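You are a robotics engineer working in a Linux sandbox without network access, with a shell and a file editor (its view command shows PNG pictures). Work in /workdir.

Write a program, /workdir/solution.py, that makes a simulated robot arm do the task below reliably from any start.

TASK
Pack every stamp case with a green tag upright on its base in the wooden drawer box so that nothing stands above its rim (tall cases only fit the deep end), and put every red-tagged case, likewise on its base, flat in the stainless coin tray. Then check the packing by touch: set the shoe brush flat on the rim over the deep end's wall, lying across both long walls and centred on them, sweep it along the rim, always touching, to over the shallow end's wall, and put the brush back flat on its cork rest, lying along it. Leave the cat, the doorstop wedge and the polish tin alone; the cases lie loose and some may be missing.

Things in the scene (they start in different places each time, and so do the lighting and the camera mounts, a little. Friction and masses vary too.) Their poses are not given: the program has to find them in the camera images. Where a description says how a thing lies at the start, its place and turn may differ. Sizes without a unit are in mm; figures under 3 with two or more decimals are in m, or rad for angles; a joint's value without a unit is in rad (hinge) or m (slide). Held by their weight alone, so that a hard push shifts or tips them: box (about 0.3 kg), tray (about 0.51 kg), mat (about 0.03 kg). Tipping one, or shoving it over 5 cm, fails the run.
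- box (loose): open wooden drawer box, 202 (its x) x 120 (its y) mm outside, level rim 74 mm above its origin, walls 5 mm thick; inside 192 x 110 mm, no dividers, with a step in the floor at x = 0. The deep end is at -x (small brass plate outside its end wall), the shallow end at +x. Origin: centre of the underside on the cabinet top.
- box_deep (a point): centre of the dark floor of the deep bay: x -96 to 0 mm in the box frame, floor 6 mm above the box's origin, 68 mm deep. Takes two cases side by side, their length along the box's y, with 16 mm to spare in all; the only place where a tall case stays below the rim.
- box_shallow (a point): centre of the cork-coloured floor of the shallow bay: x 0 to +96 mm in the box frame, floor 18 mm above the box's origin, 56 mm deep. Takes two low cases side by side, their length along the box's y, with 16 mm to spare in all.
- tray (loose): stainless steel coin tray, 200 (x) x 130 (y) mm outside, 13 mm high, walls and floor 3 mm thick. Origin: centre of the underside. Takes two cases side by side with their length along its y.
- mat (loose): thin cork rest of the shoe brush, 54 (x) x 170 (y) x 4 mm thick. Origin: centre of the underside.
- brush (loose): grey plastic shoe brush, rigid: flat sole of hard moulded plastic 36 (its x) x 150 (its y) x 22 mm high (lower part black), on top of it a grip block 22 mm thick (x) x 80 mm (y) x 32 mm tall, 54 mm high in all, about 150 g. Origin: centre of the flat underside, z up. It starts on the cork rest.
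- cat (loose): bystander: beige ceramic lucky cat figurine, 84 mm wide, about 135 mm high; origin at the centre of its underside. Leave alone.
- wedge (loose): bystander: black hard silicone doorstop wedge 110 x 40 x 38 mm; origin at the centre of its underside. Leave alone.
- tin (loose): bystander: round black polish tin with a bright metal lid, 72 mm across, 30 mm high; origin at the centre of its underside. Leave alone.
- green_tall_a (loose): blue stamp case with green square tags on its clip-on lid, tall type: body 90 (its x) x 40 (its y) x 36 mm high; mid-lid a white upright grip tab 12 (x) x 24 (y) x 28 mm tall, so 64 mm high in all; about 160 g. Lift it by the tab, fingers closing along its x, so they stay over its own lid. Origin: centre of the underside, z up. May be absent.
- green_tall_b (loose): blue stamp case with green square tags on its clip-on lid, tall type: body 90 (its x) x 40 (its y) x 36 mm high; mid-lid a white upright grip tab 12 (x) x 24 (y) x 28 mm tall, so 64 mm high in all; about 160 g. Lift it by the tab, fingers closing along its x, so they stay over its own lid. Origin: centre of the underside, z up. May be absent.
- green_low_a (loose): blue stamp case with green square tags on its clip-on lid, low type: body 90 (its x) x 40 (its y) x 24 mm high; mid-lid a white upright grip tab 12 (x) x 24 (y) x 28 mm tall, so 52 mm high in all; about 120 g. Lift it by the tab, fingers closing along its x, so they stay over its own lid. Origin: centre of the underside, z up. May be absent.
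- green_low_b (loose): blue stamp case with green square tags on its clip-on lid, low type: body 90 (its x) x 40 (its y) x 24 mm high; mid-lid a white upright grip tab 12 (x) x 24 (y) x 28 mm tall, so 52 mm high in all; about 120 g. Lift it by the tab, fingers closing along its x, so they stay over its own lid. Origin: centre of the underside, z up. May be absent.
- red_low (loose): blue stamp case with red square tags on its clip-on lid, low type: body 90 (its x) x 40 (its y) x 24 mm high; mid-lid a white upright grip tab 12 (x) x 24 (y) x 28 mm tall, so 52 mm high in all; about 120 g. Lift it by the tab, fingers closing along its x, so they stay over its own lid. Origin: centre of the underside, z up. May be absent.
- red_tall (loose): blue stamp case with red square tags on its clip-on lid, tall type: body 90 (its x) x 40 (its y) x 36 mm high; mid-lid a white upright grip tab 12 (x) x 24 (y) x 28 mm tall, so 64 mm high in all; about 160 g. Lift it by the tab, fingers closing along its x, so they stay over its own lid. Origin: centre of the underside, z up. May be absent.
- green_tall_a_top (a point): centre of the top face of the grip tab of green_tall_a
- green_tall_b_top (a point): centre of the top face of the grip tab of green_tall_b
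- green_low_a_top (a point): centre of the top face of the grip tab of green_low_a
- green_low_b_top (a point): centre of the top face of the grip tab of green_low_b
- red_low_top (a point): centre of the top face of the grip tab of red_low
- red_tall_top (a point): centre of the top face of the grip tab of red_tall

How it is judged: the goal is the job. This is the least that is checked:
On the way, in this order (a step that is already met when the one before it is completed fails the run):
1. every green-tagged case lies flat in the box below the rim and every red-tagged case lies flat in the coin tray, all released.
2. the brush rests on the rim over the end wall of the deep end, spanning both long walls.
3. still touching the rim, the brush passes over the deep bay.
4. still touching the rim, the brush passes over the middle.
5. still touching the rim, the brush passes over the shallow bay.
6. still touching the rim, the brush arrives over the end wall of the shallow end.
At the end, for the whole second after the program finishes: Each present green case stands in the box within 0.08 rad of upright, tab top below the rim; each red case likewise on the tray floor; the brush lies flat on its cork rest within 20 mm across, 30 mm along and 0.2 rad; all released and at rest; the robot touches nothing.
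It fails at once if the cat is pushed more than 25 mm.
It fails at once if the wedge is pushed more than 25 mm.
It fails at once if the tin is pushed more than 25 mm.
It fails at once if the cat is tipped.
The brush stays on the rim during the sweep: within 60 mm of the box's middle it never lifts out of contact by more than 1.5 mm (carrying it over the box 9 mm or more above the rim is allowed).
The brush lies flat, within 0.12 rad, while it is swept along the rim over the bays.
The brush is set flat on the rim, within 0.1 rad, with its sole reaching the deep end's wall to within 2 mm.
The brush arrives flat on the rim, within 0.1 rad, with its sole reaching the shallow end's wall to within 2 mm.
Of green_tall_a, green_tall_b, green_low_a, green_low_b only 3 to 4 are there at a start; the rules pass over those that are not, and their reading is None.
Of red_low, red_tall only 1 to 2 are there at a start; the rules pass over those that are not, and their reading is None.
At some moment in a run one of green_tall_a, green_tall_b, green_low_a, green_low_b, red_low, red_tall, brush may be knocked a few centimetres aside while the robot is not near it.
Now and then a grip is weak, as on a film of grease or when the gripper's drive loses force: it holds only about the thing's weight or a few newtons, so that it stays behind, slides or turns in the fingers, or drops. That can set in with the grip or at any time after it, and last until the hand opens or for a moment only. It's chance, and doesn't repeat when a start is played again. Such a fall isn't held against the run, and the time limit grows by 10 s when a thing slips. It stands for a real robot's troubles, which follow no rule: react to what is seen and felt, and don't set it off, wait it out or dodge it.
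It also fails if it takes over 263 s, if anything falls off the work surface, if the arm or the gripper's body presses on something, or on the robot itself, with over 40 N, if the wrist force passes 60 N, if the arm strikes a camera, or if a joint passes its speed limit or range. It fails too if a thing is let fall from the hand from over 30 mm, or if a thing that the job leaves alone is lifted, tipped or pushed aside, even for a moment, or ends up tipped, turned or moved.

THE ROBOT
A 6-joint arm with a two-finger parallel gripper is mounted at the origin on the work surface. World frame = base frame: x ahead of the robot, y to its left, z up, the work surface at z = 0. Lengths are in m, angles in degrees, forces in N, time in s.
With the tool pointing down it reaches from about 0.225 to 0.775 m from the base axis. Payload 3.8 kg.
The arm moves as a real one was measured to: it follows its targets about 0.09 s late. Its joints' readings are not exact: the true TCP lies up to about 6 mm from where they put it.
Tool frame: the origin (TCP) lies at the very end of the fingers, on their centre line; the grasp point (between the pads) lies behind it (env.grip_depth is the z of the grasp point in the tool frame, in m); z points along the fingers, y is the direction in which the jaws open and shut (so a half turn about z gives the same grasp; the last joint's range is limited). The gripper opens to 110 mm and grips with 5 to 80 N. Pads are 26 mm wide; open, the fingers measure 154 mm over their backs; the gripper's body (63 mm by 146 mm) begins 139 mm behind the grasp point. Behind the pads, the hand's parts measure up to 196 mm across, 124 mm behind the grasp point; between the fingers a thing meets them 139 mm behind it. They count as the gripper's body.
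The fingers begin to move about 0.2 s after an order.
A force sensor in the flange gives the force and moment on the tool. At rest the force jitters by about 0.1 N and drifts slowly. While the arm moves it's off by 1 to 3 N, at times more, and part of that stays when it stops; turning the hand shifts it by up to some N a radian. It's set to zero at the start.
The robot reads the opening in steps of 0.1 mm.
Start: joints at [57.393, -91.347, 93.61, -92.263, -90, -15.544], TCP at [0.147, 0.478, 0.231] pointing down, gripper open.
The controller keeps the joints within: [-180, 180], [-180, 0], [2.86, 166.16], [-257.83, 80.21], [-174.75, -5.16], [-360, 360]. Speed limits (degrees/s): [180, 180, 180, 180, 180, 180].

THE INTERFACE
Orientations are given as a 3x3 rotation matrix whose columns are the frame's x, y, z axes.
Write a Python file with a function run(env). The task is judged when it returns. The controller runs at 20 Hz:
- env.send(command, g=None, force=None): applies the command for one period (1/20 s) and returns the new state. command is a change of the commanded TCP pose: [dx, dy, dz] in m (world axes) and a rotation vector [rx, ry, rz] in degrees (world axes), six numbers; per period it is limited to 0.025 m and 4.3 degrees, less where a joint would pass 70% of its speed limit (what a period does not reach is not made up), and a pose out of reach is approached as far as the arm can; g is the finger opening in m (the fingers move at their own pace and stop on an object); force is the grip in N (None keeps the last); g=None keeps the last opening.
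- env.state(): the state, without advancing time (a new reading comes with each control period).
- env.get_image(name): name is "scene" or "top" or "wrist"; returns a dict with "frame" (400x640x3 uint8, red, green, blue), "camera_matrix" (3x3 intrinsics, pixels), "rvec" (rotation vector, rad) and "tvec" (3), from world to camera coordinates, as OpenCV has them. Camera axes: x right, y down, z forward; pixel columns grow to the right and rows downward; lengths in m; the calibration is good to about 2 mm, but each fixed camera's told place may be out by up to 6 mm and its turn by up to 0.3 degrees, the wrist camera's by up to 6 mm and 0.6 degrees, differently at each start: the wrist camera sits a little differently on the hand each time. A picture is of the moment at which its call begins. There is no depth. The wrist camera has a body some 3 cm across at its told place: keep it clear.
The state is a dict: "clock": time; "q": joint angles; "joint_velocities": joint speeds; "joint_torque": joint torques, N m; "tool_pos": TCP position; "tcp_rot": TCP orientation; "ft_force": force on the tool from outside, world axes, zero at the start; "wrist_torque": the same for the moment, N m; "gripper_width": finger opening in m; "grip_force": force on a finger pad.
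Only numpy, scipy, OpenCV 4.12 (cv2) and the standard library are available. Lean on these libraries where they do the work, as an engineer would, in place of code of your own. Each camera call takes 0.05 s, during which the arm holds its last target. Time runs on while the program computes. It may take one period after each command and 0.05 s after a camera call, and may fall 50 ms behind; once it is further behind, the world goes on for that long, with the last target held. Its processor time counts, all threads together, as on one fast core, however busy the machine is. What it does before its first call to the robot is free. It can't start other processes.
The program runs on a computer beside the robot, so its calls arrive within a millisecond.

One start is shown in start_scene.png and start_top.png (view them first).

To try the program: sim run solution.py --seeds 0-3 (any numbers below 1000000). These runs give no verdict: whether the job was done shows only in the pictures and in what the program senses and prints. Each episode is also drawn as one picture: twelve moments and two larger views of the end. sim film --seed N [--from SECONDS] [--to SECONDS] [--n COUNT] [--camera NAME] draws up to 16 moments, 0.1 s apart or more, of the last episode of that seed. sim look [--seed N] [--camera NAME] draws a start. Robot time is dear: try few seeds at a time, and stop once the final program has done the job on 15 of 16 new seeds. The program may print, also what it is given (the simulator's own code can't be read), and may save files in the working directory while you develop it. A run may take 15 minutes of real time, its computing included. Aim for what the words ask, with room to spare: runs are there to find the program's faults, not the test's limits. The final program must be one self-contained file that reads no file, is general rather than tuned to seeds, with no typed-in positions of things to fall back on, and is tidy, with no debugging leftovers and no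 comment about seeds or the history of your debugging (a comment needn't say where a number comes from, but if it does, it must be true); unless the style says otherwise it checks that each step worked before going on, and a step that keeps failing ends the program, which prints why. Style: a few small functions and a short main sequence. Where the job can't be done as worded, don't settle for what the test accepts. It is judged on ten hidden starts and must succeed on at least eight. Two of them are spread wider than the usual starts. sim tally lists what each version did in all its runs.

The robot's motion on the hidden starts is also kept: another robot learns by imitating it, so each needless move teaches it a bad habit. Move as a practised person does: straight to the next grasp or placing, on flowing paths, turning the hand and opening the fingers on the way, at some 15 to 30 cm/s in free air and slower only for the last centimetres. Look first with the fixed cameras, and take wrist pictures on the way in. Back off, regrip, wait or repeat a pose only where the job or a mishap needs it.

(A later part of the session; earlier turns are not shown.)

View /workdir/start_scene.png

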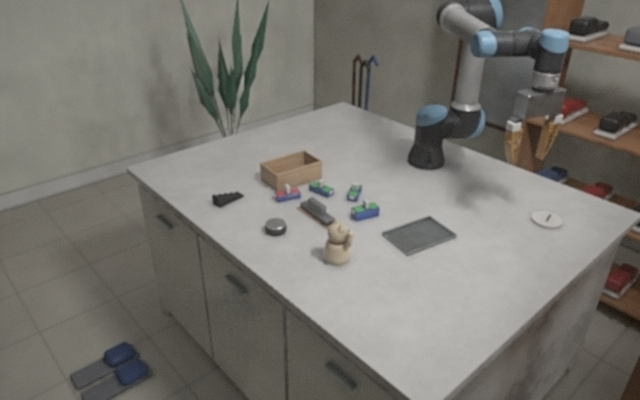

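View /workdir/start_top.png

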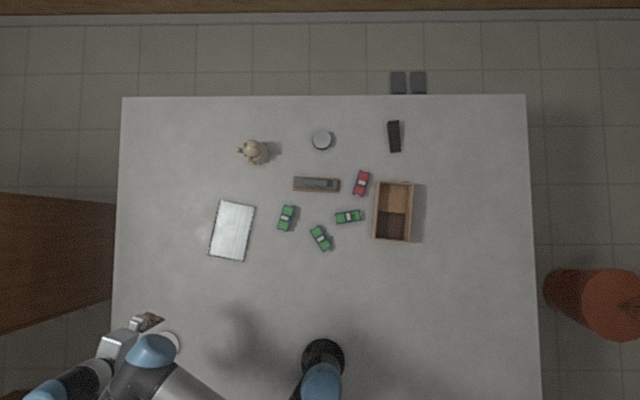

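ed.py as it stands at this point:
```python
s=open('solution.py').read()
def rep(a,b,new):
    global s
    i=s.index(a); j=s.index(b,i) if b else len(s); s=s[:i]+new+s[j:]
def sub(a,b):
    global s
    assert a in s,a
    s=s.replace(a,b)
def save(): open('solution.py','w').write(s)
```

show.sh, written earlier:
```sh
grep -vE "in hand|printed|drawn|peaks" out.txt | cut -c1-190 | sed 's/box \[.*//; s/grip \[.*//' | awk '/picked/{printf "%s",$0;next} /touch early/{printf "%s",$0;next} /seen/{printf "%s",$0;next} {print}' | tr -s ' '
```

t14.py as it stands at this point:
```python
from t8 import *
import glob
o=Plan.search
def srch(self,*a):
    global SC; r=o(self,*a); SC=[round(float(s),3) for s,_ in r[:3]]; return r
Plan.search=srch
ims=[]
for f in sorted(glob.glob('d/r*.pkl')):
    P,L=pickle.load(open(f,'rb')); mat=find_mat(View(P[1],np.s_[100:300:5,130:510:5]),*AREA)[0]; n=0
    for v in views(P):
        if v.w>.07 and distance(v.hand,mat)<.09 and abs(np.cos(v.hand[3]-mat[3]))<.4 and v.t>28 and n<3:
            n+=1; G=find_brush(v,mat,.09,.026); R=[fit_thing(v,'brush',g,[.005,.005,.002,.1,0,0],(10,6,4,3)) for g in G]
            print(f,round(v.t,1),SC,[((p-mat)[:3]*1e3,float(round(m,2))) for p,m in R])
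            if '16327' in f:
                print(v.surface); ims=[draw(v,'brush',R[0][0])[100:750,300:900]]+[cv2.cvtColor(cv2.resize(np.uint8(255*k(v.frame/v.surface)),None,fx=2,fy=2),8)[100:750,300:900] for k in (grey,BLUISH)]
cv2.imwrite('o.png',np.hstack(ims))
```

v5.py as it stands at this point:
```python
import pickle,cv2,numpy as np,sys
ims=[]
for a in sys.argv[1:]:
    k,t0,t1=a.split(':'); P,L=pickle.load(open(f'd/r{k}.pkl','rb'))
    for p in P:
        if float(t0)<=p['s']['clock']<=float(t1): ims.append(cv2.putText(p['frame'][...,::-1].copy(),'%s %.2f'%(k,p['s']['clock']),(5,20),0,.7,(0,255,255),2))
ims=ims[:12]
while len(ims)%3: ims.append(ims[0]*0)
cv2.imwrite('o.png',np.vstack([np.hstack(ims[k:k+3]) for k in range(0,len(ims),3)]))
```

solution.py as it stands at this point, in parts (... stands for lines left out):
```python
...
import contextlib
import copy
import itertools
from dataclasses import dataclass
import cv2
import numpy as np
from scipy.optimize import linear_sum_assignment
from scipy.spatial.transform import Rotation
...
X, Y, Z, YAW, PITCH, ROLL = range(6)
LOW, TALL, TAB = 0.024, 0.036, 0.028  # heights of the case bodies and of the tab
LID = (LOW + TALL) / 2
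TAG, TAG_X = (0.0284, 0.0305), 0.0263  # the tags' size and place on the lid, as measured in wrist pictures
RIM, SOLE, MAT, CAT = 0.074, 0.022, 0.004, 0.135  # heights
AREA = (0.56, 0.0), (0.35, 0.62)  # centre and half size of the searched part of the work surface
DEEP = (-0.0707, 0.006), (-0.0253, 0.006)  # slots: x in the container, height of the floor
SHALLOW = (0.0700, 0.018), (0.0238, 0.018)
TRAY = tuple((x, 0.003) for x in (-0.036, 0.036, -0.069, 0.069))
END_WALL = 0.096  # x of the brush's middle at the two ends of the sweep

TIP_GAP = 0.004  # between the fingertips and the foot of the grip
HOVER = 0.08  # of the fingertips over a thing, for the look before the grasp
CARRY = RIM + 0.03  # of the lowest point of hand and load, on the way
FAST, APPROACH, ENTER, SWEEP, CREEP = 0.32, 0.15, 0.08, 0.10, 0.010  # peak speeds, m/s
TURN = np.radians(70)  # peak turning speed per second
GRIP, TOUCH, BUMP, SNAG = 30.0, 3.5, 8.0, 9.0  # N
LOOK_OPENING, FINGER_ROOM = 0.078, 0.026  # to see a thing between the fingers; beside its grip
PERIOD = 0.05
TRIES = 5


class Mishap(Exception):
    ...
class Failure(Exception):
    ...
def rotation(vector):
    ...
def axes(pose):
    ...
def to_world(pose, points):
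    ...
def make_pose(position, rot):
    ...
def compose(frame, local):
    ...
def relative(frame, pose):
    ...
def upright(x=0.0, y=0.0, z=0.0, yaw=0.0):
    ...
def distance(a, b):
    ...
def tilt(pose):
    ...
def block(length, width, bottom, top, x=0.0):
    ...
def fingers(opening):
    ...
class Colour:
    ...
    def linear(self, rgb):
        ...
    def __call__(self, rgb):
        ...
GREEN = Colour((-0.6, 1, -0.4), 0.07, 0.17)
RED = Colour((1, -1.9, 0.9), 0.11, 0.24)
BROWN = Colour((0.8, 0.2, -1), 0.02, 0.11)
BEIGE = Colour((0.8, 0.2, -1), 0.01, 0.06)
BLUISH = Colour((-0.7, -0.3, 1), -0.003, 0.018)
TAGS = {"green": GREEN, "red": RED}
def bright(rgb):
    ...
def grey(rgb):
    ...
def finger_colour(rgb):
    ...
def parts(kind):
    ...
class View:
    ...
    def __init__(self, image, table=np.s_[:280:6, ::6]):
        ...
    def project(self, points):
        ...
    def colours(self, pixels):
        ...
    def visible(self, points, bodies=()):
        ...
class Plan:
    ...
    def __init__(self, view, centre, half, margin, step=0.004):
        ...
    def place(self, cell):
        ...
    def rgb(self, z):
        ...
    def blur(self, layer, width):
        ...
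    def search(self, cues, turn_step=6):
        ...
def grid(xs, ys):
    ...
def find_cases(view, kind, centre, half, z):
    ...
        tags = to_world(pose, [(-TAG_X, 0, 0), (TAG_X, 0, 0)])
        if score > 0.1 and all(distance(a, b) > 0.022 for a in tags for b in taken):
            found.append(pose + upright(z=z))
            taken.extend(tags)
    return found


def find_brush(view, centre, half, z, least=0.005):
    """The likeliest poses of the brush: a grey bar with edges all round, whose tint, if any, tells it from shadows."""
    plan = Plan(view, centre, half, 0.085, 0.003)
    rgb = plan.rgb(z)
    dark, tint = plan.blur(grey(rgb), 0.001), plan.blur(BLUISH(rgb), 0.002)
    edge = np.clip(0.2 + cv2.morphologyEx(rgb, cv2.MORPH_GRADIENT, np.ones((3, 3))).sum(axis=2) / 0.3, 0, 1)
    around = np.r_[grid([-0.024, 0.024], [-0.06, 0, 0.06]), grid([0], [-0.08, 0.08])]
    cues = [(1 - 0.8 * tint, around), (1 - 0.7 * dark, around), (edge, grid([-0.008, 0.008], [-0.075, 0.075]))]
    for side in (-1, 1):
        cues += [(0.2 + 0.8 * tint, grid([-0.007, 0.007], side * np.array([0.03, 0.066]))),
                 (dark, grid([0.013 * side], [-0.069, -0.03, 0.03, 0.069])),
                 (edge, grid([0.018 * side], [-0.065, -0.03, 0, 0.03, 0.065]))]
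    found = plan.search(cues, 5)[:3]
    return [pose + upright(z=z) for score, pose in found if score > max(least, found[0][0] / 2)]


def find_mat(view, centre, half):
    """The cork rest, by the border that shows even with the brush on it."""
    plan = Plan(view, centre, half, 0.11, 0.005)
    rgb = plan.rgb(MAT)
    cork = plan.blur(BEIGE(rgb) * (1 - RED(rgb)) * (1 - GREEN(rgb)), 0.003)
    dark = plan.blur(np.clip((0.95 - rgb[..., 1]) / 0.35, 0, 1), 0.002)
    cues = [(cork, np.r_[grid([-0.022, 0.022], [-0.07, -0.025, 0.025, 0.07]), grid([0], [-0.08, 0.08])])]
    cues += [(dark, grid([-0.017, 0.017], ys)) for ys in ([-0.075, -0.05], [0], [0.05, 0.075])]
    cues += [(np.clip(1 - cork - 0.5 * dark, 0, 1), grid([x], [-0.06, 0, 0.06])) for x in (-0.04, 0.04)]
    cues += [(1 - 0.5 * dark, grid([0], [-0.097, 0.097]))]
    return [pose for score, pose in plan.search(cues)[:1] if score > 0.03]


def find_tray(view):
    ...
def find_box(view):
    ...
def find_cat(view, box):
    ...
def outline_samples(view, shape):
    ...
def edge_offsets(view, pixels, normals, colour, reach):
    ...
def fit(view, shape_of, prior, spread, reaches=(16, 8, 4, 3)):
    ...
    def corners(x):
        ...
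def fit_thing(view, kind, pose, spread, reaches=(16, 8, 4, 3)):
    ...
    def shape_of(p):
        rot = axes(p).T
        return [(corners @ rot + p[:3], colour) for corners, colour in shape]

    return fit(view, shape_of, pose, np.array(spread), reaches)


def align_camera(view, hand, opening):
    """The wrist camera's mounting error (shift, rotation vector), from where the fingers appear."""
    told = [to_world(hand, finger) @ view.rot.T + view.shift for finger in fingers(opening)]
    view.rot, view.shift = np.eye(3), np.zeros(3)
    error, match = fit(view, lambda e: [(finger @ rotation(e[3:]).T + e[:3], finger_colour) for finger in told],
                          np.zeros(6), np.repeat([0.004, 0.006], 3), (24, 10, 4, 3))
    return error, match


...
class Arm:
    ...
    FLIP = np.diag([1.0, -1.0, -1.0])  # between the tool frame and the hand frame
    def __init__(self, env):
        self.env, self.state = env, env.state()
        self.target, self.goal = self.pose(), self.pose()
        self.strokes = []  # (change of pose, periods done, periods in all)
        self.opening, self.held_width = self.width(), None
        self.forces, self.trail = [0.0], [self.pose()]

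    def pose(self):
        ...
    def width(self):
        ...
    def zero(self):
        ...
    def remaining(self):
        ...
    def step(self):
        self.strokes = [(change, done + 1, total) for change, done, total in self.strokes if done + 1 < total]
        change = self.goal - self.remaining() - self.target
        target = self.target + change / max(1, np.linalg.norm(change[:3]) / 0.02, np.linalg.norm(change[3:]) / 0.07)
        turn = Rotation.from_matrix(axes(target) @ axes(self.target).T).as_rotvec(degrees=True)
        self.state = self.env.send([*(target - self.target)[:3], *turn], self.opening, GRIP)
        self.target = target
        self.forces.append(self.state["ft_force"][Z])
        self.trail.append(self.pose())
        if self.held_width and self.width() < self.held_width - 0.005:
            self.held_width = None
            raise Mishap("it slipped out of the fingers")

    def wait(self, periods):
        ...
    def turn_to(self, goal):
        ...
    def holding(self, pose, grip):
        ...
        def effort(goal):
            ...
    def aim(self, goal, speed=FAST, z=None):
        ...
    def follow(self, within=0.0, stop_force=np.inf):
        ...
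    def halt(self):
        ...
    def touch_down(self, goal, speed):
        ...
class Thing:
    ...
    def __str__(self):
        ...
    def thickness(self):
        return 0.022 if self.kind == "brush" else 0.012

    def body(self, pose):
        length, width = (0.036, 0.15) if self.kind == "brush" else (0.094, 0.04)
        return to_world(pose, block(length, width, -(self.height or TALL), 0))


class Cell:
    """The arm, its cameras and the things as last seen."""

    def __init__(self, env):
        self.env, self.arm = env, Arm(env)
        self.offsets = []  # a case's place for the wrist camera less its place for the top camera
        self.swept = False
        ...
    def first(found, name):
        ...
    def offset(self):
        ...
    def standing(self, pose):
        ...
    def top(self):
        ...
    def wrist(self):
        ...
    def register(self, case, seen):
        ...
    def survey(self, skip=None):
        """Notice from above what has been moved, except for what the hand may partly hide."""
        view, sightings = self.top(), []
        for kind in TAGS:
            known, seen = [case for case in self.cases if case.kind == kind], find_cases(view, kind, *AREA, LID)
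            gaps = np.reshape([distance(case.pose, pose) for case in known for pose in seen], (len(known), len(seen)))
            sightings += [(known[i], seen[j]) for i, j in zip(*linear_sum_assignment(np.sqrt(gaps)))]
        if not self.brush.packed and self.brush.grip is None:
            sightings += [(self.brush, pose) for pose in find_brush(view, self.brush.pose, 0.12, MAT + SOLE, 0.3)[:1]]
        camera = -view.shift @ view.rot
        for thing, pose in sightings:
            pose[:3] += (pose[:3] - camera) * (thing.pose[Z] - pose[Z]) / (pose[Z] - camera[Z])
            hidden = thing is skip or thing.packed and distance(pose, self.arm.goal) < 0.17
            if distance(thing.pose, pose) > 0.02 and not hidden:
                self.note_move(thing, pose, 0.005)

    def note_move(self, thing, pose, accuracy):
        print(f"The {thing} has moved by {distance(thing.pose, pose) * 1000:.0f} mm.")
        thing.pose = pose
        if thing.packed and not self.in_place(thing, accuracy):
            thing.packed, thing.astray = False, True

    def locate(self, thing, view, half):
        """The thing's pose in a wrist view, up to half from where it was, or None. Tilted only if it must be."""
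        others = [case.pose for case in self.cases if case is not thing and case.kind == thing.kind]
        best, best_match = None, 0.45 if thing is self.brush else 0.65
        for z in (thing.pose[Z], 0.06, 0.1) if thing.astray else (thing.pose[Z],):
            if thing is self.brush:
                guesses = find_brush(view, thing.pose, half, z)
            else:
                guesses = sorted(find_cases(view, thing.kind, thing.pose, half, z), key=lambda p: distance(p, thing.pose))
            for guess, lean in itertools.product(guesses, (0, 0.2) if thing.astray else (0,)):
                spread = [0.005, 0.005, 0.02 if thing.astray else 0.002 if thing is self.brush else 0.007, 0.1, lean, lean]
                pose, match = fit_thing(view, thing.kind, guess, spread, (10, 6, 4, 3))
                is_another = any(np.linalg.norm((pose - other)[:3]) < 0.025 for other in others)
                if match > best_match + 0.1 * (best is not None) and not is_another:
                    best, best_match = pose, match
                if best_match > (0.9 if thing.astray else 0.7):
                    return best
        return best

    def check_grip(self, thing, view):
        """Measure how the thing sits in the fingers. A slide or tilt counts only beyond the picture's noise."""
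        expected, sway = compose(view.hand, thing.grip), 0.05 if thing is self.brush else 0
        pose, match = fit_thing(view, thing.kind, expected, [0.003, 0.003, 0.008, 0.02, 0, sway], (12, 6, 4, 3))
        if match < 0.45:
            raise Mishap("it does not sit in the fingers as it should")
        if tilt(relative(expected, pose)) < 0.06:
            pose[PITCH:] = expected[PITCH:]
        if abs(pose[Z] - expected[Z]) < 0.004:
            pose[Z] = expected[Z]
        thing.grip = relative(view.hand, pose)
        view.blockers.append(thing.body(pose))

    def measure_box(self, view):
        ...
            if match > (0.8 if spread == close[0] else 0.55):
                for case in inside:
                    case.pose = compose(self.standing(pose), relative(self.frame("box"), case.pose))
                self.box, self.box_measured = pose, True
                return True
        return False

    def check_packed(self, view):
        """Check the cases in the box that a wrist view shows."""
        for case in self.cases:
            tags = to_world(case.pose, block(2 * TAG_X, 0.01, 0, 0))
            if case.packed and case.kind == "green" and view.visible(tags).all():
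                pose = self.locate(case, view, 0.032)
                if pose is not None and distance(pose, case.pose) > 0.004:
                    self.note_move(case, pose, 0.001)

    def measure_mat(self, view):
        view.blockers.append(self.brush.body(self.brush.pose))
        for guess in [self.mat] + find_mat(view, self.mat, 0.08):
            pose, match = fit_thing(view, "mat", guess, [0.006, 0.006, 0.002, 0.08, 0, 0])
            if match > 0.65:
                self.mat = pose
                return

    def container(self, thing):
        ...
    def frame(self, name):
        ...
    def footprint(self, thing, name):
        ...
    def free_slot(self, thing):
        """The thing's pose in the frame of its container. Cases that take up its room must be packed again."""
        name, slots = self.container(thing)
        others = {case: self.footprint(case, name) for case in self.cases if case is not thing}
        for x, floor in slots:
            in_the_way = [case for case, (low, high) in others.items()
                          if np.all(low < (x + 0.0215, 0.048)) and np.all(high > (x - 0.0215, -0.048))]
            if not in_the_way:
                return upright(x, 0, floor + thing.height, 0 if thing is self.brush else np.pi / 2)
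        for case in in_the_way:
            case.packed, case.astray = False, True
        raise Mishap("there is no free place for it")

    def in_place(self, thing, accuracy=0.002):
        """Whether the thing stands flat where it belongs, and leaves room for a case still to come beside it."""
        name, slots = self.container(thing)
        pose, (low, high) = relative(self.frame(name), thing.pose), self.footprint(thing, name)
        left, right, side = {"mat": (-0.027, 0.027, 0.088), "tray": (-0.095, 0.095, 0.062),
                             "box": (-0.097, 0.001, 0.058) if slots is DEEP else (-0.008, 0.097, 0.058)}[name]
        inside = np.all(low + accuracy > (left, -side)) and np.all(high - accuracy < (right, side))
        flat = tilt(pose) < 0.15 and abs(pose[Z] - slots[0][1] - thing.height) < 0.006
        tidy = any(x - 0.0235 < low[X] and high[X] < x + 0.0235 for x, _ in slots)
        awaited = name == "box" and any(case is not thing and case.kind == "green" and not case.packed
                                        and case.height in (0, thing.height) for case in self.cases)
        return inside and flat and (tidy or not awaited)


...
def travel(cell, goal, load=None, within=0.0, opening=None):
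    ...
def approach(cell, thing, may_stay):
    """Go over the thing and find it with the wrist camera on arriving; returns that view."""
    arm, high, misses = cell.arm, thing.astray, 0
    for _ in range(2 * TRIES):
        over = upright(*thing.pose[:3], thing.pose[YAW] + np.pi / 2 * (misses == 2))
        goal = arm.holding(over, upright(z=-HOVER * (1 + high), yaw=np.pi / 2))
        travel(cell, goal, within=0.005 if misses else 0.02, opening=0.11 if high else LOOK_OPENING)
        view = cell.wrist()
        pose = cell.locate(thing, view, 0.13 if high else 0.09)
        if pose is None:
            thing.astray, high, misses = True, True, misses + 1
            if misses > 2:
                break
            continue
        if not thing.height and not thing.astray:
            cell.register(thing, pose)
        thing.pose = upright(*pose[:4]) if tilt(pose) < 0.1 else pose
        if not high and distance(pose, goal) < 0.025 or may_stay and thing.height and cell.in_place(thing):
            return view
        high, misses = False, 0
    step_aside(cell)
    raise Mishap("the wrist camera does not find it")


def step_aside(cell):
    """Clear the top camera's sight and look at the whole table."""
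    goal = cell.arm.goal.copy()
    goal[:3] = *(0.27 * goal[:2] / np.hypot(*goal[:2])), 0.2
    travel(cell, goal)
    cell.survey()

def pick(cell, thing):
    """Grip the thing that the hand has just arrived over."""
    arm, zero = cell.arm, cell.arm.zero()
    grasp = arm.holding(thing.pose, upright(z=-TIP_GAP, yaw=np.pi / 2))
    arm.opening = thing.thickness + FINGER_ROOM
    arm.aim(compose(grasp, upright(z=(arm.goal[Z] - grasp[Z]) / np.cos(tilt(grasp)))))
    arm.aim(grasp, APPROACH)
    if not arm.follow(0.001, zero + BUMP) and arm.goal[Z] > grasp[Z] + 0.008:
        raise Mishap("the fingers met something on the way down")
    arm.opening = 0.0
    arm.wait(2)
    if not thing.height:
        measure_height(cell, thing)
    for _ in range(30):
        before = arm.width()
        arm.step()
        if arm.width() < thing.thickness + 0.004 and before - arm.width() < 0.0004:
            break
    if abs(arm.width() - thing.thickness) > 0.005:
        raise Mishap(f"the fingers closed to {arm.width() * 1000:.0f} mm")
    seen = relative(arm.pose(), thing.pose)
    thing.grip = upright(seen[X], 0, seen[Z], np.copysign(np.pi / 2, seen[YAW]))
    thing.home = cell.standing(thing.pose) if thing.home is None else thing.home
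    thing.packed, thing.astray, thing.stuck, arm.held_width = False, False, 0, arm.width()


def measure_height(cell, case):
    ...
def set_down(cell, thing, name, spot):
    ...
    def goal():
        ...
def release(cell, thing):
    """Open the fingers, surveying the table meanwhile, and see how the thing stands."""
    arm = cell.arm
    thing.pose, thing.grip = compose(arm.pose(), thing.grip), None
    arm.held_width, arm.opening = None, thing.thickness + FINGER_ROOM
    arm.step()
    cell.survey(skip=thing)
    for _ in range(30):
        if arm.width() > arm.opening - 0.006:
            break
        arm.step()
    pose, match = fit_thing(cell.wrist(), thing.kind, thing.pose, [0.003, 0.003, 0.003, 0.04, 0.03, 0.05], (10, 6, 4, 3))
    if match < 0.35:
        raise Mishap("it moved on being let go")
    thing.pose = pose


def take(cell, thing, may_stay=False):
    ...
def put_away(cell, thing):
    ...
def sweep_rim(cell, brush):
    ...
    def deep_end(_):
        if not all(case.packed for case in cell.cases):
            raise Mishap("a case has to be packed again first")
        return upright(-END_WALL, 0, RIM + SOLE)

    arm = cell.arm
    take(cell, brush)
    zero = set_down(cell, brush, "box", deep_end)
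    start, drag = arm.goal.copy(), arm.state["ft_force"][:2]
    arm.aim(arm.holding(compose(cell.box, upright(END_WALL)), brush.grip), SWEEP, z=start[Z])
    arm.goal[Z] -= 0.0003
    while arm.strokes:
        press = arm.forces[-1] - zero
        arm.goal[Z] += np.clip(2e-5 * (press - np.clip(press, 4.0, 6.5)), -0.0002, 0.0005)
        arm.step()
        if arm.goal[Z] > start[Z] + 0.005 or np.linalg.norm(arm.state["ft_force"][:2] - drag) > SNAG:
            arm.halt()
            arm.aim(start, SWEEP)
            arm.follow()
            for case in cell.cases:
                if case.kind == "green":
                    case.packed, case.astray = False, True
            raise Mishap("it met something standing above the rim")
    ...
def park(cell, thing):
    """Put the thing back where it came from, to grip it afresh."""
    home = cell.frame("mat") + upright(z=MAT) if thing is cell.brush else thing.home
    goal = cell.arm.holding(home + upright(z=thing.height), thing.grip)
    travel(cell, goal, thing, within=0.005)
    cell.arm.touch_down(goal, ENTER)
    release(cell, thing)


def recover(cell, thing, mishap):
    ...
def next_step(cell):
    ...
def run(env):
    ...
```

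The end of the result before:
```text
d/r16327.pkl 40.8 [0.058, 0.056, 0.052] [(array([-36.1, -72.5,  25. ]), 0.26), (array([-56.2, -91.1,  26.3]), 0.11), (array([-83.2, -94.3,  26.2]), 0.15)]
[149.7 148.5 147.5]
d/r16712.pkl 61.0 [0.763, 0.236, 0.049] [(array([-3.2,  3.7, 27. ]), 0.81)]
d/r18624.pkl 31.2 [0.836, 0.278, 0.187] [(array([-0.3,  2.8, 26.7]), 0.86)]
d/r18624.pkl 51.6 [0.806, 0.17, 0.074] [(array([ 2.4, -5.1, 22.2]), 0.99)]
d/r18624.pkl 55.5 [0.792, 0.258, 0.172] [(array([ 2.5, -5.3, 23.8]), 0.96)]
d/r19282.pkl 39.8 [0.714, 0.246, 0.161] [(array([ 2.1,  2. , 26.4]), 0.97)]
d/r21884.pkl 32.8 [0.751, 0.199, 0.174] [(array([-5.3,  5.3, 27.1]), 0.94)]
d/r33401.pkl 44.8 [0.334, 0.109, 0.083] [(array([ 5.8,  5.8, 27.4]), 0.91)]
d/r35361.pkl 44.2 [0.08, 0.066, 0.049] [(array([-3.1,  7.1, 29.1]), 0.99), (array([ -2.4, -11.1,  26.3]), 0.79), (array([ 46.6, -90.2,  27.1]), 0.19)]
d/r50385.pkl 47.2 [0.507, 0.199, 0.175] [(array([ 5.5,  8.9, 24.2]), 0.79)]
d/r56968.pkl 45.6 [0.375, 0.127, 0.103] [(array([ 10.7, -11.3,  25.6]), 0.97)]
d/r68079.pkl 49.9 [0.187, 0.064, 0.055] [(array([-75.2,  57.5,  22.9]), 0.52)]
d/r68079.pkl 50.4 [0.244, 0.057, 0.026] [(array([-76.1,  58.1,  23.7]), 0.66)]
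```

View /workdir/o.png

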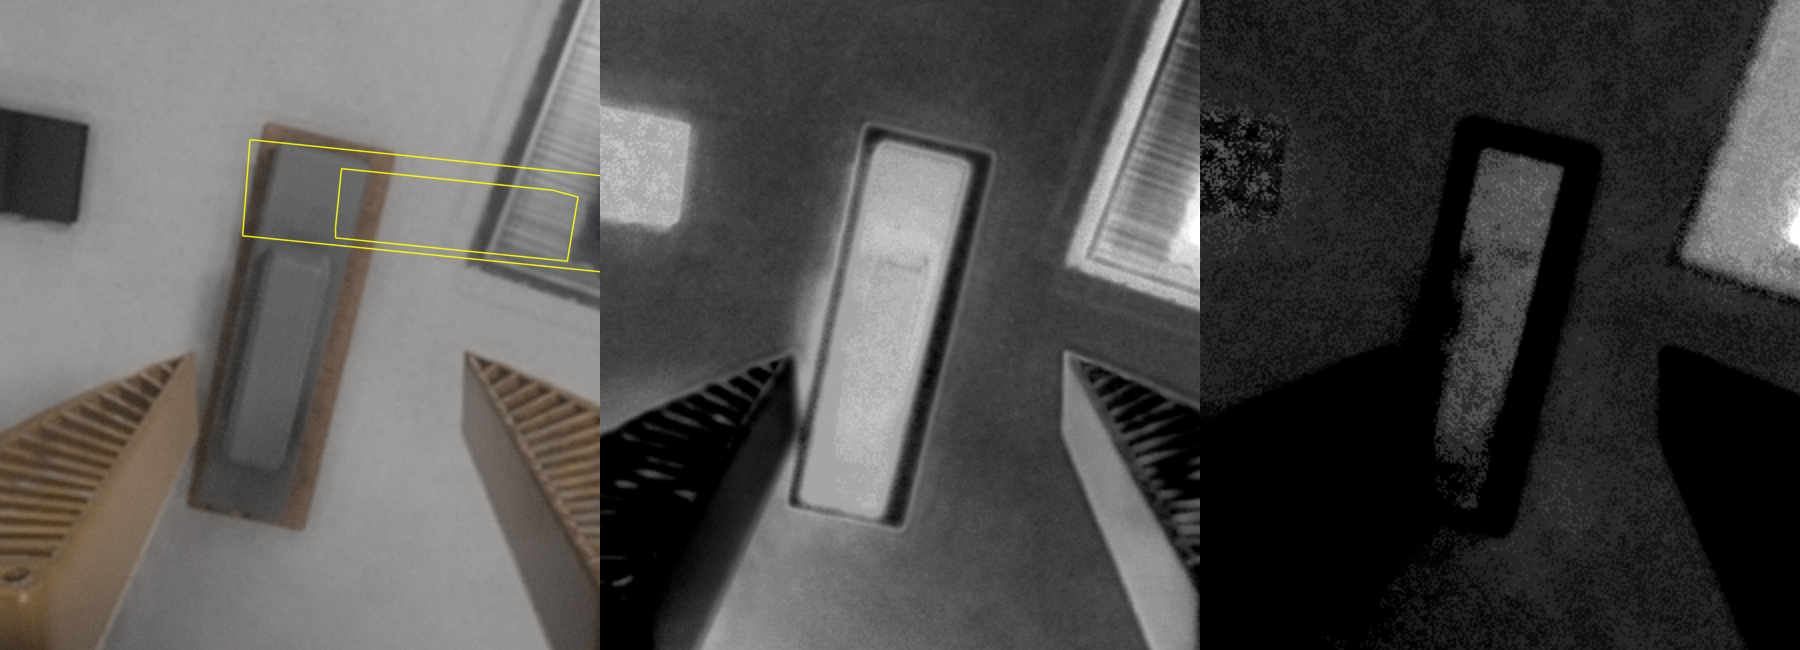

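```bash
cd /workdir; python3 - <<'E'
from ed import *
rep('def find_brush','def find_mat','''def find_brush(view, centre, half, z, tinted=0.8, least=0.01):
    """The likeliest poses of the brush: a grey bar with edges all round. In most light its tint tells it from shadows."""
    plan = Plan(view, centre, half, 0.085, 0.003)
    rgb = plan.rgb(z)
    dark, tint = plan.blur(grey(rgb), 0.001), plan.blur(BLUISH(rgb), 0.002)
    edge = np.clip(0.2 + cv2.morphologyEx(grey(rgb), cv2.MORPH_GRADIENT, np.ones((3, 3))) / 0.25, 0, 1)
    around = np.r_[grid([-0.024, 0.024], [-0.06, 0, 0.06]), grid([0], [-0.08, 0.08])]
    cues = [(1 - tinted * tint, around), (1 - 0.7 * dark, around), (edge, grid([-0.008, 0.008], [-0.075, 0.075]))]
    cues += [(dark, grid([-0.013, 0.013], [y])) for y in (-0.069, -0.025, 0.025, 0.069)]
    for side in (-1, 1):
        cues += [(1 - tinted * (1 - tint), grid([-0.007, 0.007], [0.03 * side, 0.066 * side])),
                 (edge, grid([0.018 * side], [-0.065, -0.03, 0, 0.03, 0.065]))]
    return [pose + upright(z=z) for score, pose in plan.search(cues, 5)[:2] if score > least]


''')
save()
E
python3 - <<'E'
s=open('/workdir/t14.py').read()
s=s.replace("n+=1; G=find_brush(v,mat,.09,.026); R=","n+=1\n            for tt in(.8,0):\n             G=find_brush(v,mat,.09,.026,tt,.003); R=").replace("            print(f,round","             print(f,tt,round").replace("if '16327' in f","if 0").replace("cv2.imwrite('o.png',np.hstack(ims))","")
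s+='''    out=[]
    for p in P:
        if p['name']=='top':
            G=find_brush(View(p,np.s_[100:300:5,130:510:5]),mat,.12,.026)
            if G and distance(G[0],mat)>.02: out.append((SC[0],int(distance(G[0],mat)*1e3)))
    print('    top',out)
'''
s=s.replace("\n\n    out=","\n    out=")
open('/workdir/t14.py','w').write(s)
E
python3 t14.py
```

```text
d/r16327.pkl 0.8 40.8 [0.019, 0.012, 0.012] [(array([ 8.9, -5.3, 25.5]), 1.0), (array([-74.4, -84. ,  25.2]), 0.14)]
d/r16327.pkl 0 40.8 [0.147, 0.085, 0.076] [(array([ 8.9, -5.2, 25.4]), 1.0), (array([-83.5, -82.3,  26. ]), 0.12)]
    top [(0.014, 141), (0.015, 144), (0.013, 144), (0.025, 165), (0.053, 96)]
d/r16712.pkl 0.8 61.0 [0.697, 0.067, 0.047] [(array([-3.2,  3.7, 27. ]), 0.81), (array([ 0.3, 42.9, 27.8]), 0.51)]
d/r16712.pkl 0 61.0 [0.708, 0.14, 0.085] [(array([-3.2,  3.7, 27. ]), 0.81), (array([ 0.3, 42.9, 27.8]), 0.51)]
    top [(0.06, 93)]
d/r18624.pkl 0.8 31.2 [0.823, 0.043, 0.039] [(array([-0.3,  2.8, 26.7]), 0.86), (array([ -0.3, -21. ,  26. ]), 0.42)]
d/r18624.pkl 0 31.2 [0.835, 0.082, 0.075] [(array([-0.3,  2.8, 26.7]), 0.86), (array([ -0.3, -21. ,  26. ]), 0.42)]
d/r18624.pkl 0.8 51.6 [0.733, 0.046, 0.016] [(array([ 2.4, -5.1, 22.2]), 0.99), (array([  2.6, -44.4,  27.4]), 0.56)]
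d/r18624.pkl 0 51.6 [0.746, 0.11, 0.081] [(array([ 2.4, -5.1, 22.2]), 0.99), (array([ 2.1, 42. , 27.3]), 0.44)]
d/r18624.pkl 0.8 55.5 [0.715, 0.125, 0.038] [(array([ 2.5, -5.3, 23.8]), 0.96), (array([ 2.4,  8.2, 27.1]), 0.7)]
d/r18624.pkl 0 55.5 [0.725, 0.236, 0.069] [(array([ 2.5, -5.3, 23.8]), 0.96), (array([ 2.4,  8.2, 27.1]), 0.7)]
    top [(0.095, 149), (0.082, 151), (0.054, 90)]
d/r19282.pkl 0.8 39.8 [0.609, 0.044, 0.039] [(array([ 2.1,  2. , 26.4]), 0.97), (array([  2.1, -36. ,  27.6]), 0.48)]
d/r19282.pkl 0 39.8 [0.668, 0.088, 0.078] [(array([ 2.1,  2. , 26.4]), 0.97), (array([  2.1, -39. ,  27.5]), 0.48)]
    top [(0.056, 21), (0.055, 33)]
d/r21884.pkl 0.8 32.8 [0.698, 0.04, 0.008] [(array([-5.3,  5.3, 27.1]), 0.94), (array([ -1. , -30.1,  27.3]), 0.41)]
d/r21884.pkl 0 32.8 [0.716, 0.079, 0.077] [(array([-5.3,  5.3, 27.1]), 0.94), (array([  0.1, -39. ,  27.5]), 0.42)]
    top [(0.104, 159), (0.108, 157), (0.055, 99), (0.045, 54), (0.056, 75)]
    top [(0.05, 99), (0.048, 123), (0.056, 48), (0.02, 127), (0.019, 127)]
    top [(0.024, 107), (0.021, 107), (0.022, 107), (0.021, 104)]
d/r33401.pkl 0.8 44.8 [0.289, 0.033, 0.025] [(array([ 5.8,  5.8, 27.4]), 0.91), (array([  5.2, -24. ,  25.1]), 0.42)]
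d/r33401.pkl 0 44.8 [0.544, 0.117, 0.086] [(array([ 5.8,  5.8, 27.4]), 0.91), (array([  5.1, -42. ,  26.2]), 0.37)]
    top [(0.047, 44), (0.056, 56)]
d/r35361.pkl 0.8 44.2 [0.031, 0.027, 0.007] [(array([ -2.4, -11.2,  27.2]), 0.79), (array([-3.1,  7.1, 29.2]), 0.99)]
d/r35361.pkl 0 44.2 [0.204, 0.138, 0.051] [(array([ -2.4, -11.2,  27.2]), 0.79), (array([-3.1,  7.1, 29.2]), 0.99)]
    top [(0.046, 139), (0.053, 102), (0.021, 167), (0.078, 122), (0.054, 84)]
d/r50385.pkl 0.8 47.2 [0.409, 0.08, 0.016] [(array([ 5.5,  8.9, 24.2]), 0.79), (array([ 4.3, 48. , 28. ]), 0.59)]
d/r50385.pkl 0 47.2 [0.493, 0.17, 0.036] [(array([ 5.5,  8.9, 24.2]), 0.79), (array([ 4.3, 48. , 28. ]), 0.59)]
    top [(0.047, 52), (0.048, 49)]
    top [(0.186, 79), (0.05, 55), (0.048, 92)]
d/r56968.pkl 0.8 45.6 [0.268, 0.019, 0.011] [(array([ 10.7, -11.3,  25.7]), 0.97), (array([12.3, 12. , 27.3]), 0.58)]
d/r56968.pkl 0 45.6 [0.392, 0.071, 0.048] [(array([ 10.7, -11.3,  25.7]), 0.97), (array([  7.6, -57.1,  27.4]), 0.47)]
    top [(0.044, 111), (0.05, 40)]
d/r68079.pkl 0.8 49.9 [0.066, 0.008, 0.007] [(array([-75. ,  57.5,  22.9]), 0.52), (array([-73.7,  84.1,  26. ]), 0.13)]
d/r68079.pkl 0 49.9 [0.149, 0.077, 0.029] [(array([-75. ,  57.5,  22.9]), 0.52), (array([-57.9,  56.4,  25.9]), 0.2)]
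d/r68079.pkl 0.8 50.4 [0.085, 0.008, 0.004] [(array([-76.1,  58.1,  23.7]), 0.66), (array([-78.6,  23.8,  25.9]), 0.18)]
d/r68079.pkl 0 50.4 [0.16, 0.031, 0.03] [(array([-76.1,  58.1,  23.5]), 0.68), (array([-90.9,  19.7,  25.8]), 0.06)]
    top [(0.051, 161), (0.032, 96), (0.051, 57), (0.051, 77)]
```

```bash
cd /workdir; python3 - <<'E'
from ed import *
sub("MAT + SOLE, 0.3)[:1]]","MAT + SOLE, least=0.16)[:1]]")
sub("            sightings += [(self.brush, pose) for pose in find_brush(view, self.brush.pose, 0.12, MAT + SOLE, least=0.16)[:1]]",
"            seen = find_brush(view, self.brush.pose, 0.12, MAT + SOLE, least=0.16)\n            sightings += [(self.brush, pose) for pose in seen[:1]]")
rep("        for kind in TAGS:\n            known, seen","        if not self.brush.packed",'''        for kind in TAGS:
            sightings += pair([case for case in self.cases if case.kind == kind], find_cases(view, kind, *AREA, LID))
''')
sub("class Cell:",'''def pair(things, poses):
    """Match things to the poses seen, so that as few as possible have moved."""
    gaps = np.reshape([distance(thing.pose, pose) for thing in things for pose in poses], (len(things), len(poses)))
    return [(things[i], poses[j]) for i, j in zip(*linear_sum_assignment(np.sqrt(gaps)))]


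class Cell:''')
sub("self.note_move(thing, pose, 0.005)","self.note_move(thing, pose, rough=True)")
sub("def note_move(self, thing, pose, accuracy):","def note_move(self, thing, pose, rough=False):")
sub("self.in_place(thing, accuracy)","self.in_place(thing, rough)")
rep("    def locate","    def check_grip",'''    def locate_case(self, case, view, half):
        """The pose of the nearest such case in a wrist view, or None. Tilted only if upright fits clearly worse."""
        others = [other.pose for other in self.cases if other is not case and other.kind == case.kind]
        for z in (case.pose[Z], 0.06, 0.1) if case.astray else (case.pose[Z],):
            for guess in sorted(find_cases(view, case.kind, case.pose, half, z), key=lambda p: distance(p, case.pose)):
                pose, match = fit_loose(view, case.kind, guess, 0.02 if case.astray else 0.007, case.astray)
                if match > 0.65 and all(np.linalg.norm((pose - other)[:3]) > 0.025 for other in others):
                    return pose
        return None

    def locate_brush(self, brush, view, half):
        """The brush's pose in a wrist view, or None: at the height of its rest or, gone astray, up on something."""
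        low = self.standing(self.mat)[Z] + MAT + SOLE
        best, best_match = None, 0.48
        for z, tinted in itertools.product((low, RIM + SOLE, 0.06) if brush.astray else (low,), (0.8, 0)):
            for guess in find_brush(view, brush.pose, half, z, tinted):
                pose, match = fit_loose(view, "brush", guess, 0 if z == low else 0.015, z != low)
                if match - 0.2 * (z != low) > best_match:
                    best, best_match = pose, match - 0.2 * (z != low)
                if best_match > 0.85:
                    return best
        return best

''')
sub("def align_camera",'''def fit_loose(view, kind, guess, z_spread, may_lean=False):
    """Fit a thing that a search has found. It is taken to lean only if that fits clearly better."""
    pose, match = fit_thing(view, kind, guess, [0.005, 0.005, z_spread, 0.1, 0, 0], (10, 6, 4, 3))
    if may_lean and match < 0.9:
        leaning, better = fit_thing(view, kind, guess, [0.005, 0.005, z_spread, 0.1, 0.2, 0.2], (10, 6, 4, 3))
        if better > match + 0.1 and tilt(leaning) > 0.1:
            return leaning, better
    return pose, match


def align_camera''')
sub(" in a wrist view, or None. Tilted only if upright fits clearly worse."," in a wrist view, or None.")
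sub("pose = cell.locate(thing, view, 0.13 if high else 0.09)","pose = (cell.locate_brush if thing is cell.brush else cell.locate_case)(thing, view, 0.13 if high else 0.09)")
sub("thing.pose = upright(*pose[:4]) if tilt(pose) < 0.1 else pose","thing.pose = pose")
sub("    step_aside(cell)\n","    if thing is cell.brush:\n        thing.pose = cell.frame(\"mat\") + upright(z=MAT + SOLE)\n    step_aside(cell)\n")
rep("    def check_packed","    def measure_mat",'''    def check_packed(self, view):
        """Compare the cases that a wrist view shows in the box with where they were put."""
        packed = [case for case in self.cases if case.packed and case.kind == "green"]
        guesses = find_cases(view, "green", self.box, 0.085, 0.04) if packed else []
        fits = [fit_loose(view, "green", guess, 0.007) for guess in guesses
                if view.visible(to_world(guess, block(2 * TAG_X, 0.01, 0, 0))).all()]
        seen = [pose for pose, match in fits if match > 0.65 and abs(relative(self.box, pose)[Y]) < 0.05]
        for case, pose in pair(packed, seen):
            if distance(pose, case.pose) > 0.004:
                self.note_move(case, pose)

''')
rep("    def in_place","\n\n# ------",'''    def in_place(self, thing, rough=False):
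        """Whether the thing stands flat where it belongs, and leaves room for the cases still to come.

        A rough pose is one from the top camera: less exact, and without height."""
        name, slots = self.container(thing)
        pose, (low, high) = relative(self.frame(name), thing.pose), self.footprint(thing, name)
        awaited = name == "box" and any(case is not thing and case.kind == "green" and not case.packed for case in self.cases)
        if awaited and not any(x - 0.0235 < low[X] and high[X] < x + 0.0235 for x, _ in slots):
            return False
        if name == "box" and pose[X] < 0:
            slots = DEEP
        left, right, side = {"mat": (-0.027, 0.027, 0.088), "tray": (-0.095, 0.095, 0.062),
                             "box": (-0.097, 0.001, 0.058) if slots is DEEP else (-0.008, 0.097, 0.058)}[name]
        slack = 0.005 if rough else 0.002
        inside = np.all(low + slack > (left, -side)) and np.all(high - slack < (right, side))
        return inside and (rough or tilt(pose) < 0.15 and abs(pose[Z] - slots[0][1] - thing.height) < 0.006)
''')
sub("            case.packed, case.astray = False, True\n        raise Mishap(\"there","            case.packed, case.astray = False, True\n        thing.stuck += 1\n        raise Mishap(\"there")
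sub("    travel(cell, goal, thing, within=0.005)\n    cell.arm.touch_down(goal, ENTER)\n","    if np.linalg.norm((goal - cell.arm.goal)[:3]) > 0.005:\n        travel(cell, goal, thing, within=0.005)\n        cell.arm.touch_down(goal, ENTER)\n")
sub("TIP_GAP = 0.004","TIP_GAP = 0.007")
sub("GRIP, TOUCH, BUMP, SNAG = 30.0, 3.5, 8.0, 9.0  # N","CASE_GRIP, BRUSH_GRIP = 16.0, 30.0  # N; a case that hits something slides in the fingers, sparing the wrist\nTOUCH, BUMP, SNAG = 3.5, 8.0, 9.0  # N")
sub("self.opening, GRIP)","self.opening, self.grip_force)")
sub("self.opening, self.held_width = self.width(), None","self.opening, self.grip_force, self.held_width = self.width(), CASE_GRIP, None")
sub('''    arm.opening = 0.0
    arm.wait(2)
    if not thing.height:
        measure_height(cell, thing)
''','''    arm.opening, arm.grip_force = 0.0, BRUSH_GRIP if thing is cell.brush else CASE_GRIP
    arm.step()
    if not thing.height:
        measure_height(cell, thing)
    cell.survey(skip=thing)
''')
sub("0.32, 0.15, 0.08, 0.10","0.32, 0.15, 0.075, 0.10")
sub("if not self.brush.packed and self.brush.grip is None:","if not self.brush.packed and self.brush.grip is None and skip is not self.brush:")
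save()
E
cat solution.py hook.py > dev.py; python3 -c "import dev" && sim run dev.py --seeds 101,104,105,7 > out.txt; sh show.sh; grep -E "peaks|in hand" out.txt | head -24
```

```text
seed 101: ran (62.72 s, 0.12 s of it while the program computed)
 2.6 seen green [476.9, 74.8, 23.1, 647.7, 0.0, 0.0] 3.8 picked lid 23.8 0.024 7.7 touch early 0.3 F 5.3 8.1 released [70.2, -0.1, 40.3, 1570.3, 3.4, -11.9] 
 9.0 seen green [656.6, -157.4, 36.0, -1193.9, 0.0, 0.0] 10.1 picked lid 36.5 0.036 14.4 touch early -1.2 F 8.3 14.8 released [-70.3, 0.0, 40.0, -1571.6, -9.4, 3.4] 
 17.6 seen green [562.0, -73.8, 24.0, -588.8, 0.0, 0.0] 18.8 picked lid 24.4 0.024 22.5 touch early -0.2 F 6.6 22.9 released [23.7, -0.1, 40.5, -1569.1, 1.0, -10.2] 
 24.7 seen red [591.4, 115.8, 25.2, -963.3, 0.0, 0.0] 25.9 picked lid 25.2 0.024 28.6 touch early 0.4 F 6.0 The green case has moved by 28 mm.
 29.0 released [-36.2, 0.1, 28.3, -1566.4, 1.3, -22.5] 
 31.9 seen green [432.0, -229.4, 29.7, -1525.2, 0.0, 0.0] 33.8 seen brush [704.3, 13.8, 26.4, -6.8, 0.0, 0.0] 34.9 picked lid 26.4 0.022 38.9 touch early -5.7 F 7.6 41.9 sweep F [6.0, 4.0, 4.0, 5.0, 6.0, 7.0, 6.0, 6.0, 6.0, 7.0, 7.0, 7.0] z [101.5, 101.5, 101.7, 101.9, 102.0] Fh 1.6 mat [707.0, 9.3, 2.0, 2.4]
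 45.2 touch early -4.2 F 6.6 The green case has moved by 32 mm.
 45.6 released [0.4, -1.7, 23.9, -2.8, 1.3, 7.6] 
 47.9 seen green [433.7, -231.2, 29.6, -1524.2, 0.0, 0.0] 49.7 seen brush [707.1, 8.0, 26.4, -2.7, 0.0, 0.0] 50.9 picked lid 26.4 0.022 54.5 touch early -2.7 F 3.7 57.5 sweep F [4.0, 3.0, 3.0, 3.0, 3.0, 4.0, 4.0, 4.0, 4.0, 5.0, 5.0, 4.0] z [104.6, 104.6, 104.4, 104.4, 104.5] Fh 2.0 mat [707.3, 8.7, 0.5, 3.0]
 60.6 touch early -1.9 F 4.2 61.0 released [1.1, -0.6, 26.2, 4.5, -3.0, 14.7] 
 Done: 4 cases packed, the rim swept and the brush put back.
 log 18624
seed 104: ran (120.23 s, 0.18 s of it while the program computed)
 2.9 seen green [619.7, 106.3, 36.0, 1097.4, 0.0, 0.0] 4.0 picked lid 36.8 0.036 At 4.3 s, green case: it slipped out of the fingers.
 5.6 seen green [619.2, 106.5, 35.5, 1099.0, 0.0, 0.0] 6.7 picked lid 35.5 0.036 11.2 touch early -1.2 F 5.8 11.6 released [-70.2, 0.1, 40.5, 1570.9, -2.1, 1.8] 
 13.7 seen green [662.4, 42.8, 24.3, 872.4, 0.0, 0.0] 14.9 picked lid 24.8 0.024 19.0 touch early 0.3 F 5.0 19.4 released [70.2, -0.1, 40.7, 1571.6, -9.3, -2.0] 
 21.4 seen green [547.5, -3.2, 24.7, -1144.7, 0.0, 0.0] 22.6 picked lid 24.7 0.024 27.0 touch early 0.8 F 3.6 27.4 released [23.9, -0.1, 41.4, -1569.1, 11.2, 6.9] 
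 29.9 seen red [580.3, -120.4, 36.8, -260.5, 0.0, 0.0] The green case has moved by 52 mm.
 30.9 picked lid 37.0 0.036 34.3 touch early -0.2 F 7.7 34.7 released [-35.6, -0.1, 40.4, -1572.3, 2.1, 8.4] 
 37.4 seen red [425.1, -117.0, 24.4, -590.1, 0.0, 0.0] 38.6 picked lid 24.3 0.024 41.6 touch early 0.5 F 8.9 42.0 released [36.0, -0.1, 28.8, -1571.3, -6.4, -19.5] 
 43.9 seen brush [703.8, -155.5, 26.7, 57.7, 0.0, 0.0] 45.0 picked lid 26.7 0.022 The green case has moved by 27 mm.
 At 47.8 s, brush: a case has to be packed again first.
 52.0 touch early -0.2 F 5.7 The green case has moved by 30 mm.
 52.4 released [0.1, 0.0, 29.3, 2.2, -6.7, -18.3] 
 55.4 seen green [602.2, 380.1, 40.9, 1430.7, 0.0, 0.0] 58.1 seen brush [701.8, -150.7, 26.7, 69.9, 0.0, 0.0] 59.2 picked lid 26.7 0.022 The green case has moved by 24 mm.
 At 62.0 s, brush: a case has to be packed again first.
 66.2 touch early -0.2 F 3.9 The green case has moved by 30 mm.
 66.6 released [-0.1, 0.2, 30.2, 2.0, -5.7, -23.8] 
 69.6 seen green [602.3, 380.1, 41.0, 1431.1, 0.0, 0.0] 72.3 seen brush [701.8, -150.6, 26.7, 70.9, 0.0, 0.0] 73.4 picked lid 26.7 0.022 The green case has moved by 25 mm.
 At 76.2 s, brush: a case has to be packed again first.
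 80.4 touch early -0.2 F 7.3 The green case has moved by 31 mm.
 80.8 released [0.1, -0.1, 30.6, 2.1, -5.4, -17.4] 
 83.8 seen green [602.4, 380.0, 41.7, 1430.0, 0.0, 0.0] 86.5 seen brush [702.1, -150.7, 26.7, 70.2, 0.0, 0.0] 87.6 picked lid 26.7 0.022 The green case has moved by 23 mm.
 At 90.4 s, brush: a case has to be packed again first.
 94.6 touch early -0.1 F 6.8 The green case has moved by 29 mm.
 95.0 released [0.1, 0.1, 30.7, 1.8, -8.4, -23.1] 
 98.0 seen green [602.3, 380.1, 41.3, 1430.8, 0.0, 0.0] 100.7 seen brush [702.0, -150.6, 26.7, 71.0, 0.0, 0.0] 101.8 picked lid 26.7 0.022 The green case has moved by 24 mm.
 At 104.6 s, brush: a case has to be packed again first.
 108.8 touch early -0.2 F 6.0 The green case has moved by 30 mm.
 109.2 released [0.1, 0.1, 30.8, 2.1, -5.8, -21.7] 
 112.2 seen green [602.2, 380.2, 40.8, 1430.9, 0.0, 0.0] 114.9 seen brush [702.0, -150.6, 26.7, 70.7, 0.0, 0.0] 116.0 picked lid 26.7 0.022 The green case has moved by 24 mm.
 At 118.8 s, brush: a case has to be packed again first.
 Stopped: the brush went wrong 6 times.
 log 16327
seed 105: ran (72.98 s, 0.17 s of it while the program computed)
 2.2 seen green [470.9, 174.8, 23.8, 741.7, 0.0, 0.0] 3.4 picked lid 24.0 0.024 7.0 touch early 0.8 F 6.4 7.4 released [70.2, -0.0, 42.0, 1571.3, 1.4, -2.2] 
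 9.2 seen green [479.4, 72.9, 24.3, 360.0, 0.0, 0.0] 10.4 picked lid 24.6 0.024 14.4 touch early 1.3 F 5.9 14.8 released [23.9, 0.0, 41.4, 1573.5, 5.0, -4.0] 
 16.8 seen green [452.5, -19.3, 36.4, 470.6, 0.0, 0.0] 17.9 picked lid 36.3 0.036 22.5 touch early 0.7 F 3.8 22.9 released [-70.4, -0.1, 41.3, 1570.3, -5.2, -3.5] 
 25.2 seen green [628.7, 4.0, 36.6, -1154.8, 0.0, 0.0] 26.2 picked lid 37.1 0.036 The green case has moved by 54 mm.
 At 28.2 s, green case: there is no free place for it.
 32.5 touch early 0.5 F 8.5 32.9 released [167.7, -383.0, 36.2, -1161.5, 13.1, -3.1] 
 35.8 seen green [426.8, 390.9, 28.2, -1533.6, 0.0, 0.0] 36.9 picked lid 28.2 0.024 40.3 touch early -4.0 F 4.9 40.7 released [24.0, 0.0, 40.5, -1567.1, 3.8, -2.3] 
 42.8 seen green [628.9, 3.4, 36.6, -1148.7, 0.0, 0.0] 43.9 picked lid 36.6 0.036 48.8 touch early -0.2 F 6.2 49.2 released [-25.0, -0.1, 41.8, -1571.9, 14.2, 1.6] 
 51.5 seen red [556.4, -70.5, 25.6, -763.4, 0.0, 0.0] 52.7 picked lid 25.1 0.024 55.9 touch early 0.8 F 5.8 56.3 released [-35.6, -0.0, 28.9, -1570.8, -4.8, 12.9] 
 59.0 seen brush [704.3, 121.8, 26.5, -65.1, 0.0, 0.0] 60.2 picked lid 26.5 0.022 64.3 touch early -1.5 F 9.3 67.3 sweep F [7.0, 4.0, 4.0, 4.0, 5.0, 6.0, 6.0, 7.0, 7.0, 8.0, 8.0, 7.0] z [102.0, 102.1, 102.3, 102.6, 102.9] Fh 2.0 mat [706.2, 124.5, -0.6, -61.6]
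 70.8 touch early -0.1 F 5.2 71.2 released [0.4, 0.2, 28.9, 0.2, -4.2, 21.1] 
 Done: 5 cases packed, the rim swept and the brush put back.
 log 33137
seed 7: ran (49.27 s, 0.27 s of it while the program computed)
 2.3 seen green [508.1, 185.2, 24.0, 608.6, 0.0, 0.0] 3.5 picked lid 24.3 0.024 8.3 touch early 1.3 F 4.3 8.7 released [70.0, -0.2, 41.8, 1572.3, -1.5, -13.7] 
 10.7 seen green [504.5, 52.3, 35.6, -1313.2, 0.0, 0.0] 11.8 picked lid 36.0 0.036 At 12.1 s, green case: it slipped out of the fingers.
 13.3 seen green [504.4, 52.7, 34.9, -1311.4, 0.0, 0.0] 14.5 picked lid 34.9 0.036 19.0 touch early -0.7 F 6.9 19.4 released [-70.4, -0.1, 40.5, -1568.1, -1.6, 6.3] 
 22.0 seen green [612.9, 123.2, 36.1, -506.1, 0.0, 0.0] 23.1 picked lid 36.6 0.036 27.8 touch early 0.3 F 6.7 28.2 released [-25.3, -0.2, 40.0, -1569.7, 4.6, -6.3] 
 29.7 seen red [468.0, -73.5, 35.8, -722.6, 0.0, 0.0] The green case has moved by 35 mm.
 30.8 picked lid 35.9 0.036 34.5 touch early 0.4 F 8.6 34.9 released [-36.1, 0.2, 40.1, -1567.5, 4.8, 2.9] 
 37.1 seen brush [657.1, -38.1, 26.0, -0.9, 0.0, 0.0] 38.3 picked lid 26.0 0.022 41.3 touch early -0.7 F 5.9 44.3 sweep F [6.0, 5.0, 4.0, 5.0, 6.0, 7.0, 7.0, 8.0, 8.0, 7.0, 9.0, 8.0] z [102.2, 102.3, 102.6, 103.0, 103.3] Fh 1.5 mat [657.6, -38.9, -0.2, -45.7]
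 47.0 touch early 0.5 F 4.1 47.4 released [-1.2, -2.2, 28.1, 2.5, -7.9, 40.6] 
 Done: 4 cases packed, the rim swept and the brush put back.
 log 19282
4 run
  peaks (forces smoothed over 0.04 s; joint_speed as a share of its limit): {'wrist_N': 9.44, 'joint_speed': 0.5}
    5.7  in hand [-0.3, 0.0, -6.3, 1574.3, 0.0, 0.0]
    11.9  in hand [-0.7, -0.2, -6.5, -1568.9, -0.0, -0.0]
    20.4  in hand [0.1, 0.0, -6.6, 1567.3, 0.0, 0.0]
    27.2  in hand [-0.3, 0.0, -7.0, 1568.2, 0.0, 0.0]
    37.4  in hand [-1.6, -0.2, -11.2, 1576.1, 0.0, -74.3]
    43.3  in hand [0.7, -0.6, -11.0, 1577.4, 0.1, -158.3]
    53.3  in hand [0.0, -0.4, -11.3, 1575.7, 0.0, -75.6]
    58.9  in hand [0.7, -0.7, -11.2, 1567.9, -0.6, -75.6]
  peaks (forces smoothed over 0.04 s; joint_speed as a share of its limit): {'wrist_N': 7.38, 'joint_speed': 0.46}
    8.8  in hand [-0.1, -0.0, -7.0, 1571.3, 0.0, -0.0]
    17.0  in hand [-0.3, 0.0, -6.4, 1573.0, 0.0, -0.0]
    25.0  in hand [0.1, -0.0, -7.0, -1567.8, -0.0, 0.0]
    32.9  in hand [-0.3, -0.2, -6.8, -1566.7, -0.0, -0.0]
    40.2  in hand [-0.1, 0.1, -7.1, 1569.7, 0.0, 0.0]
    50.5  in hand [0.4, -0.0, -7.0, -1572.2, -0.0, 0.0]
    64.7  in hand [0.1, -0.0, -7.0, -1571.5, -0.0, 0.0]
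    78.9  in hand [0.1, -0.0, -7.0, -1570.9, -0.0, 0.0]
    93.1  in hand [0.4, -0.0, -7.0, -1570.5, 0.0, -0.0]
    107.3  in hand [0.0, -0.1, -7.0, -1571.5, -0.0, 0.0]
  peaks (forces smoothed over 0.04 s; joint_speed as a share of its limit): {'wrist_N': 10.1, 'joint_speed': 0.48}
    5.0  in hand [-1.1, 0.1, -6.7, 1571.6, 0.0, 0.0]
    12.4  in hand [-0.6, 0.0, -6.7, 1571.5, 0.0, -0.0]
    20.3  in hand [-1.0, 0.1, -7.1, 1576.3, 0.0, -0.0]
```

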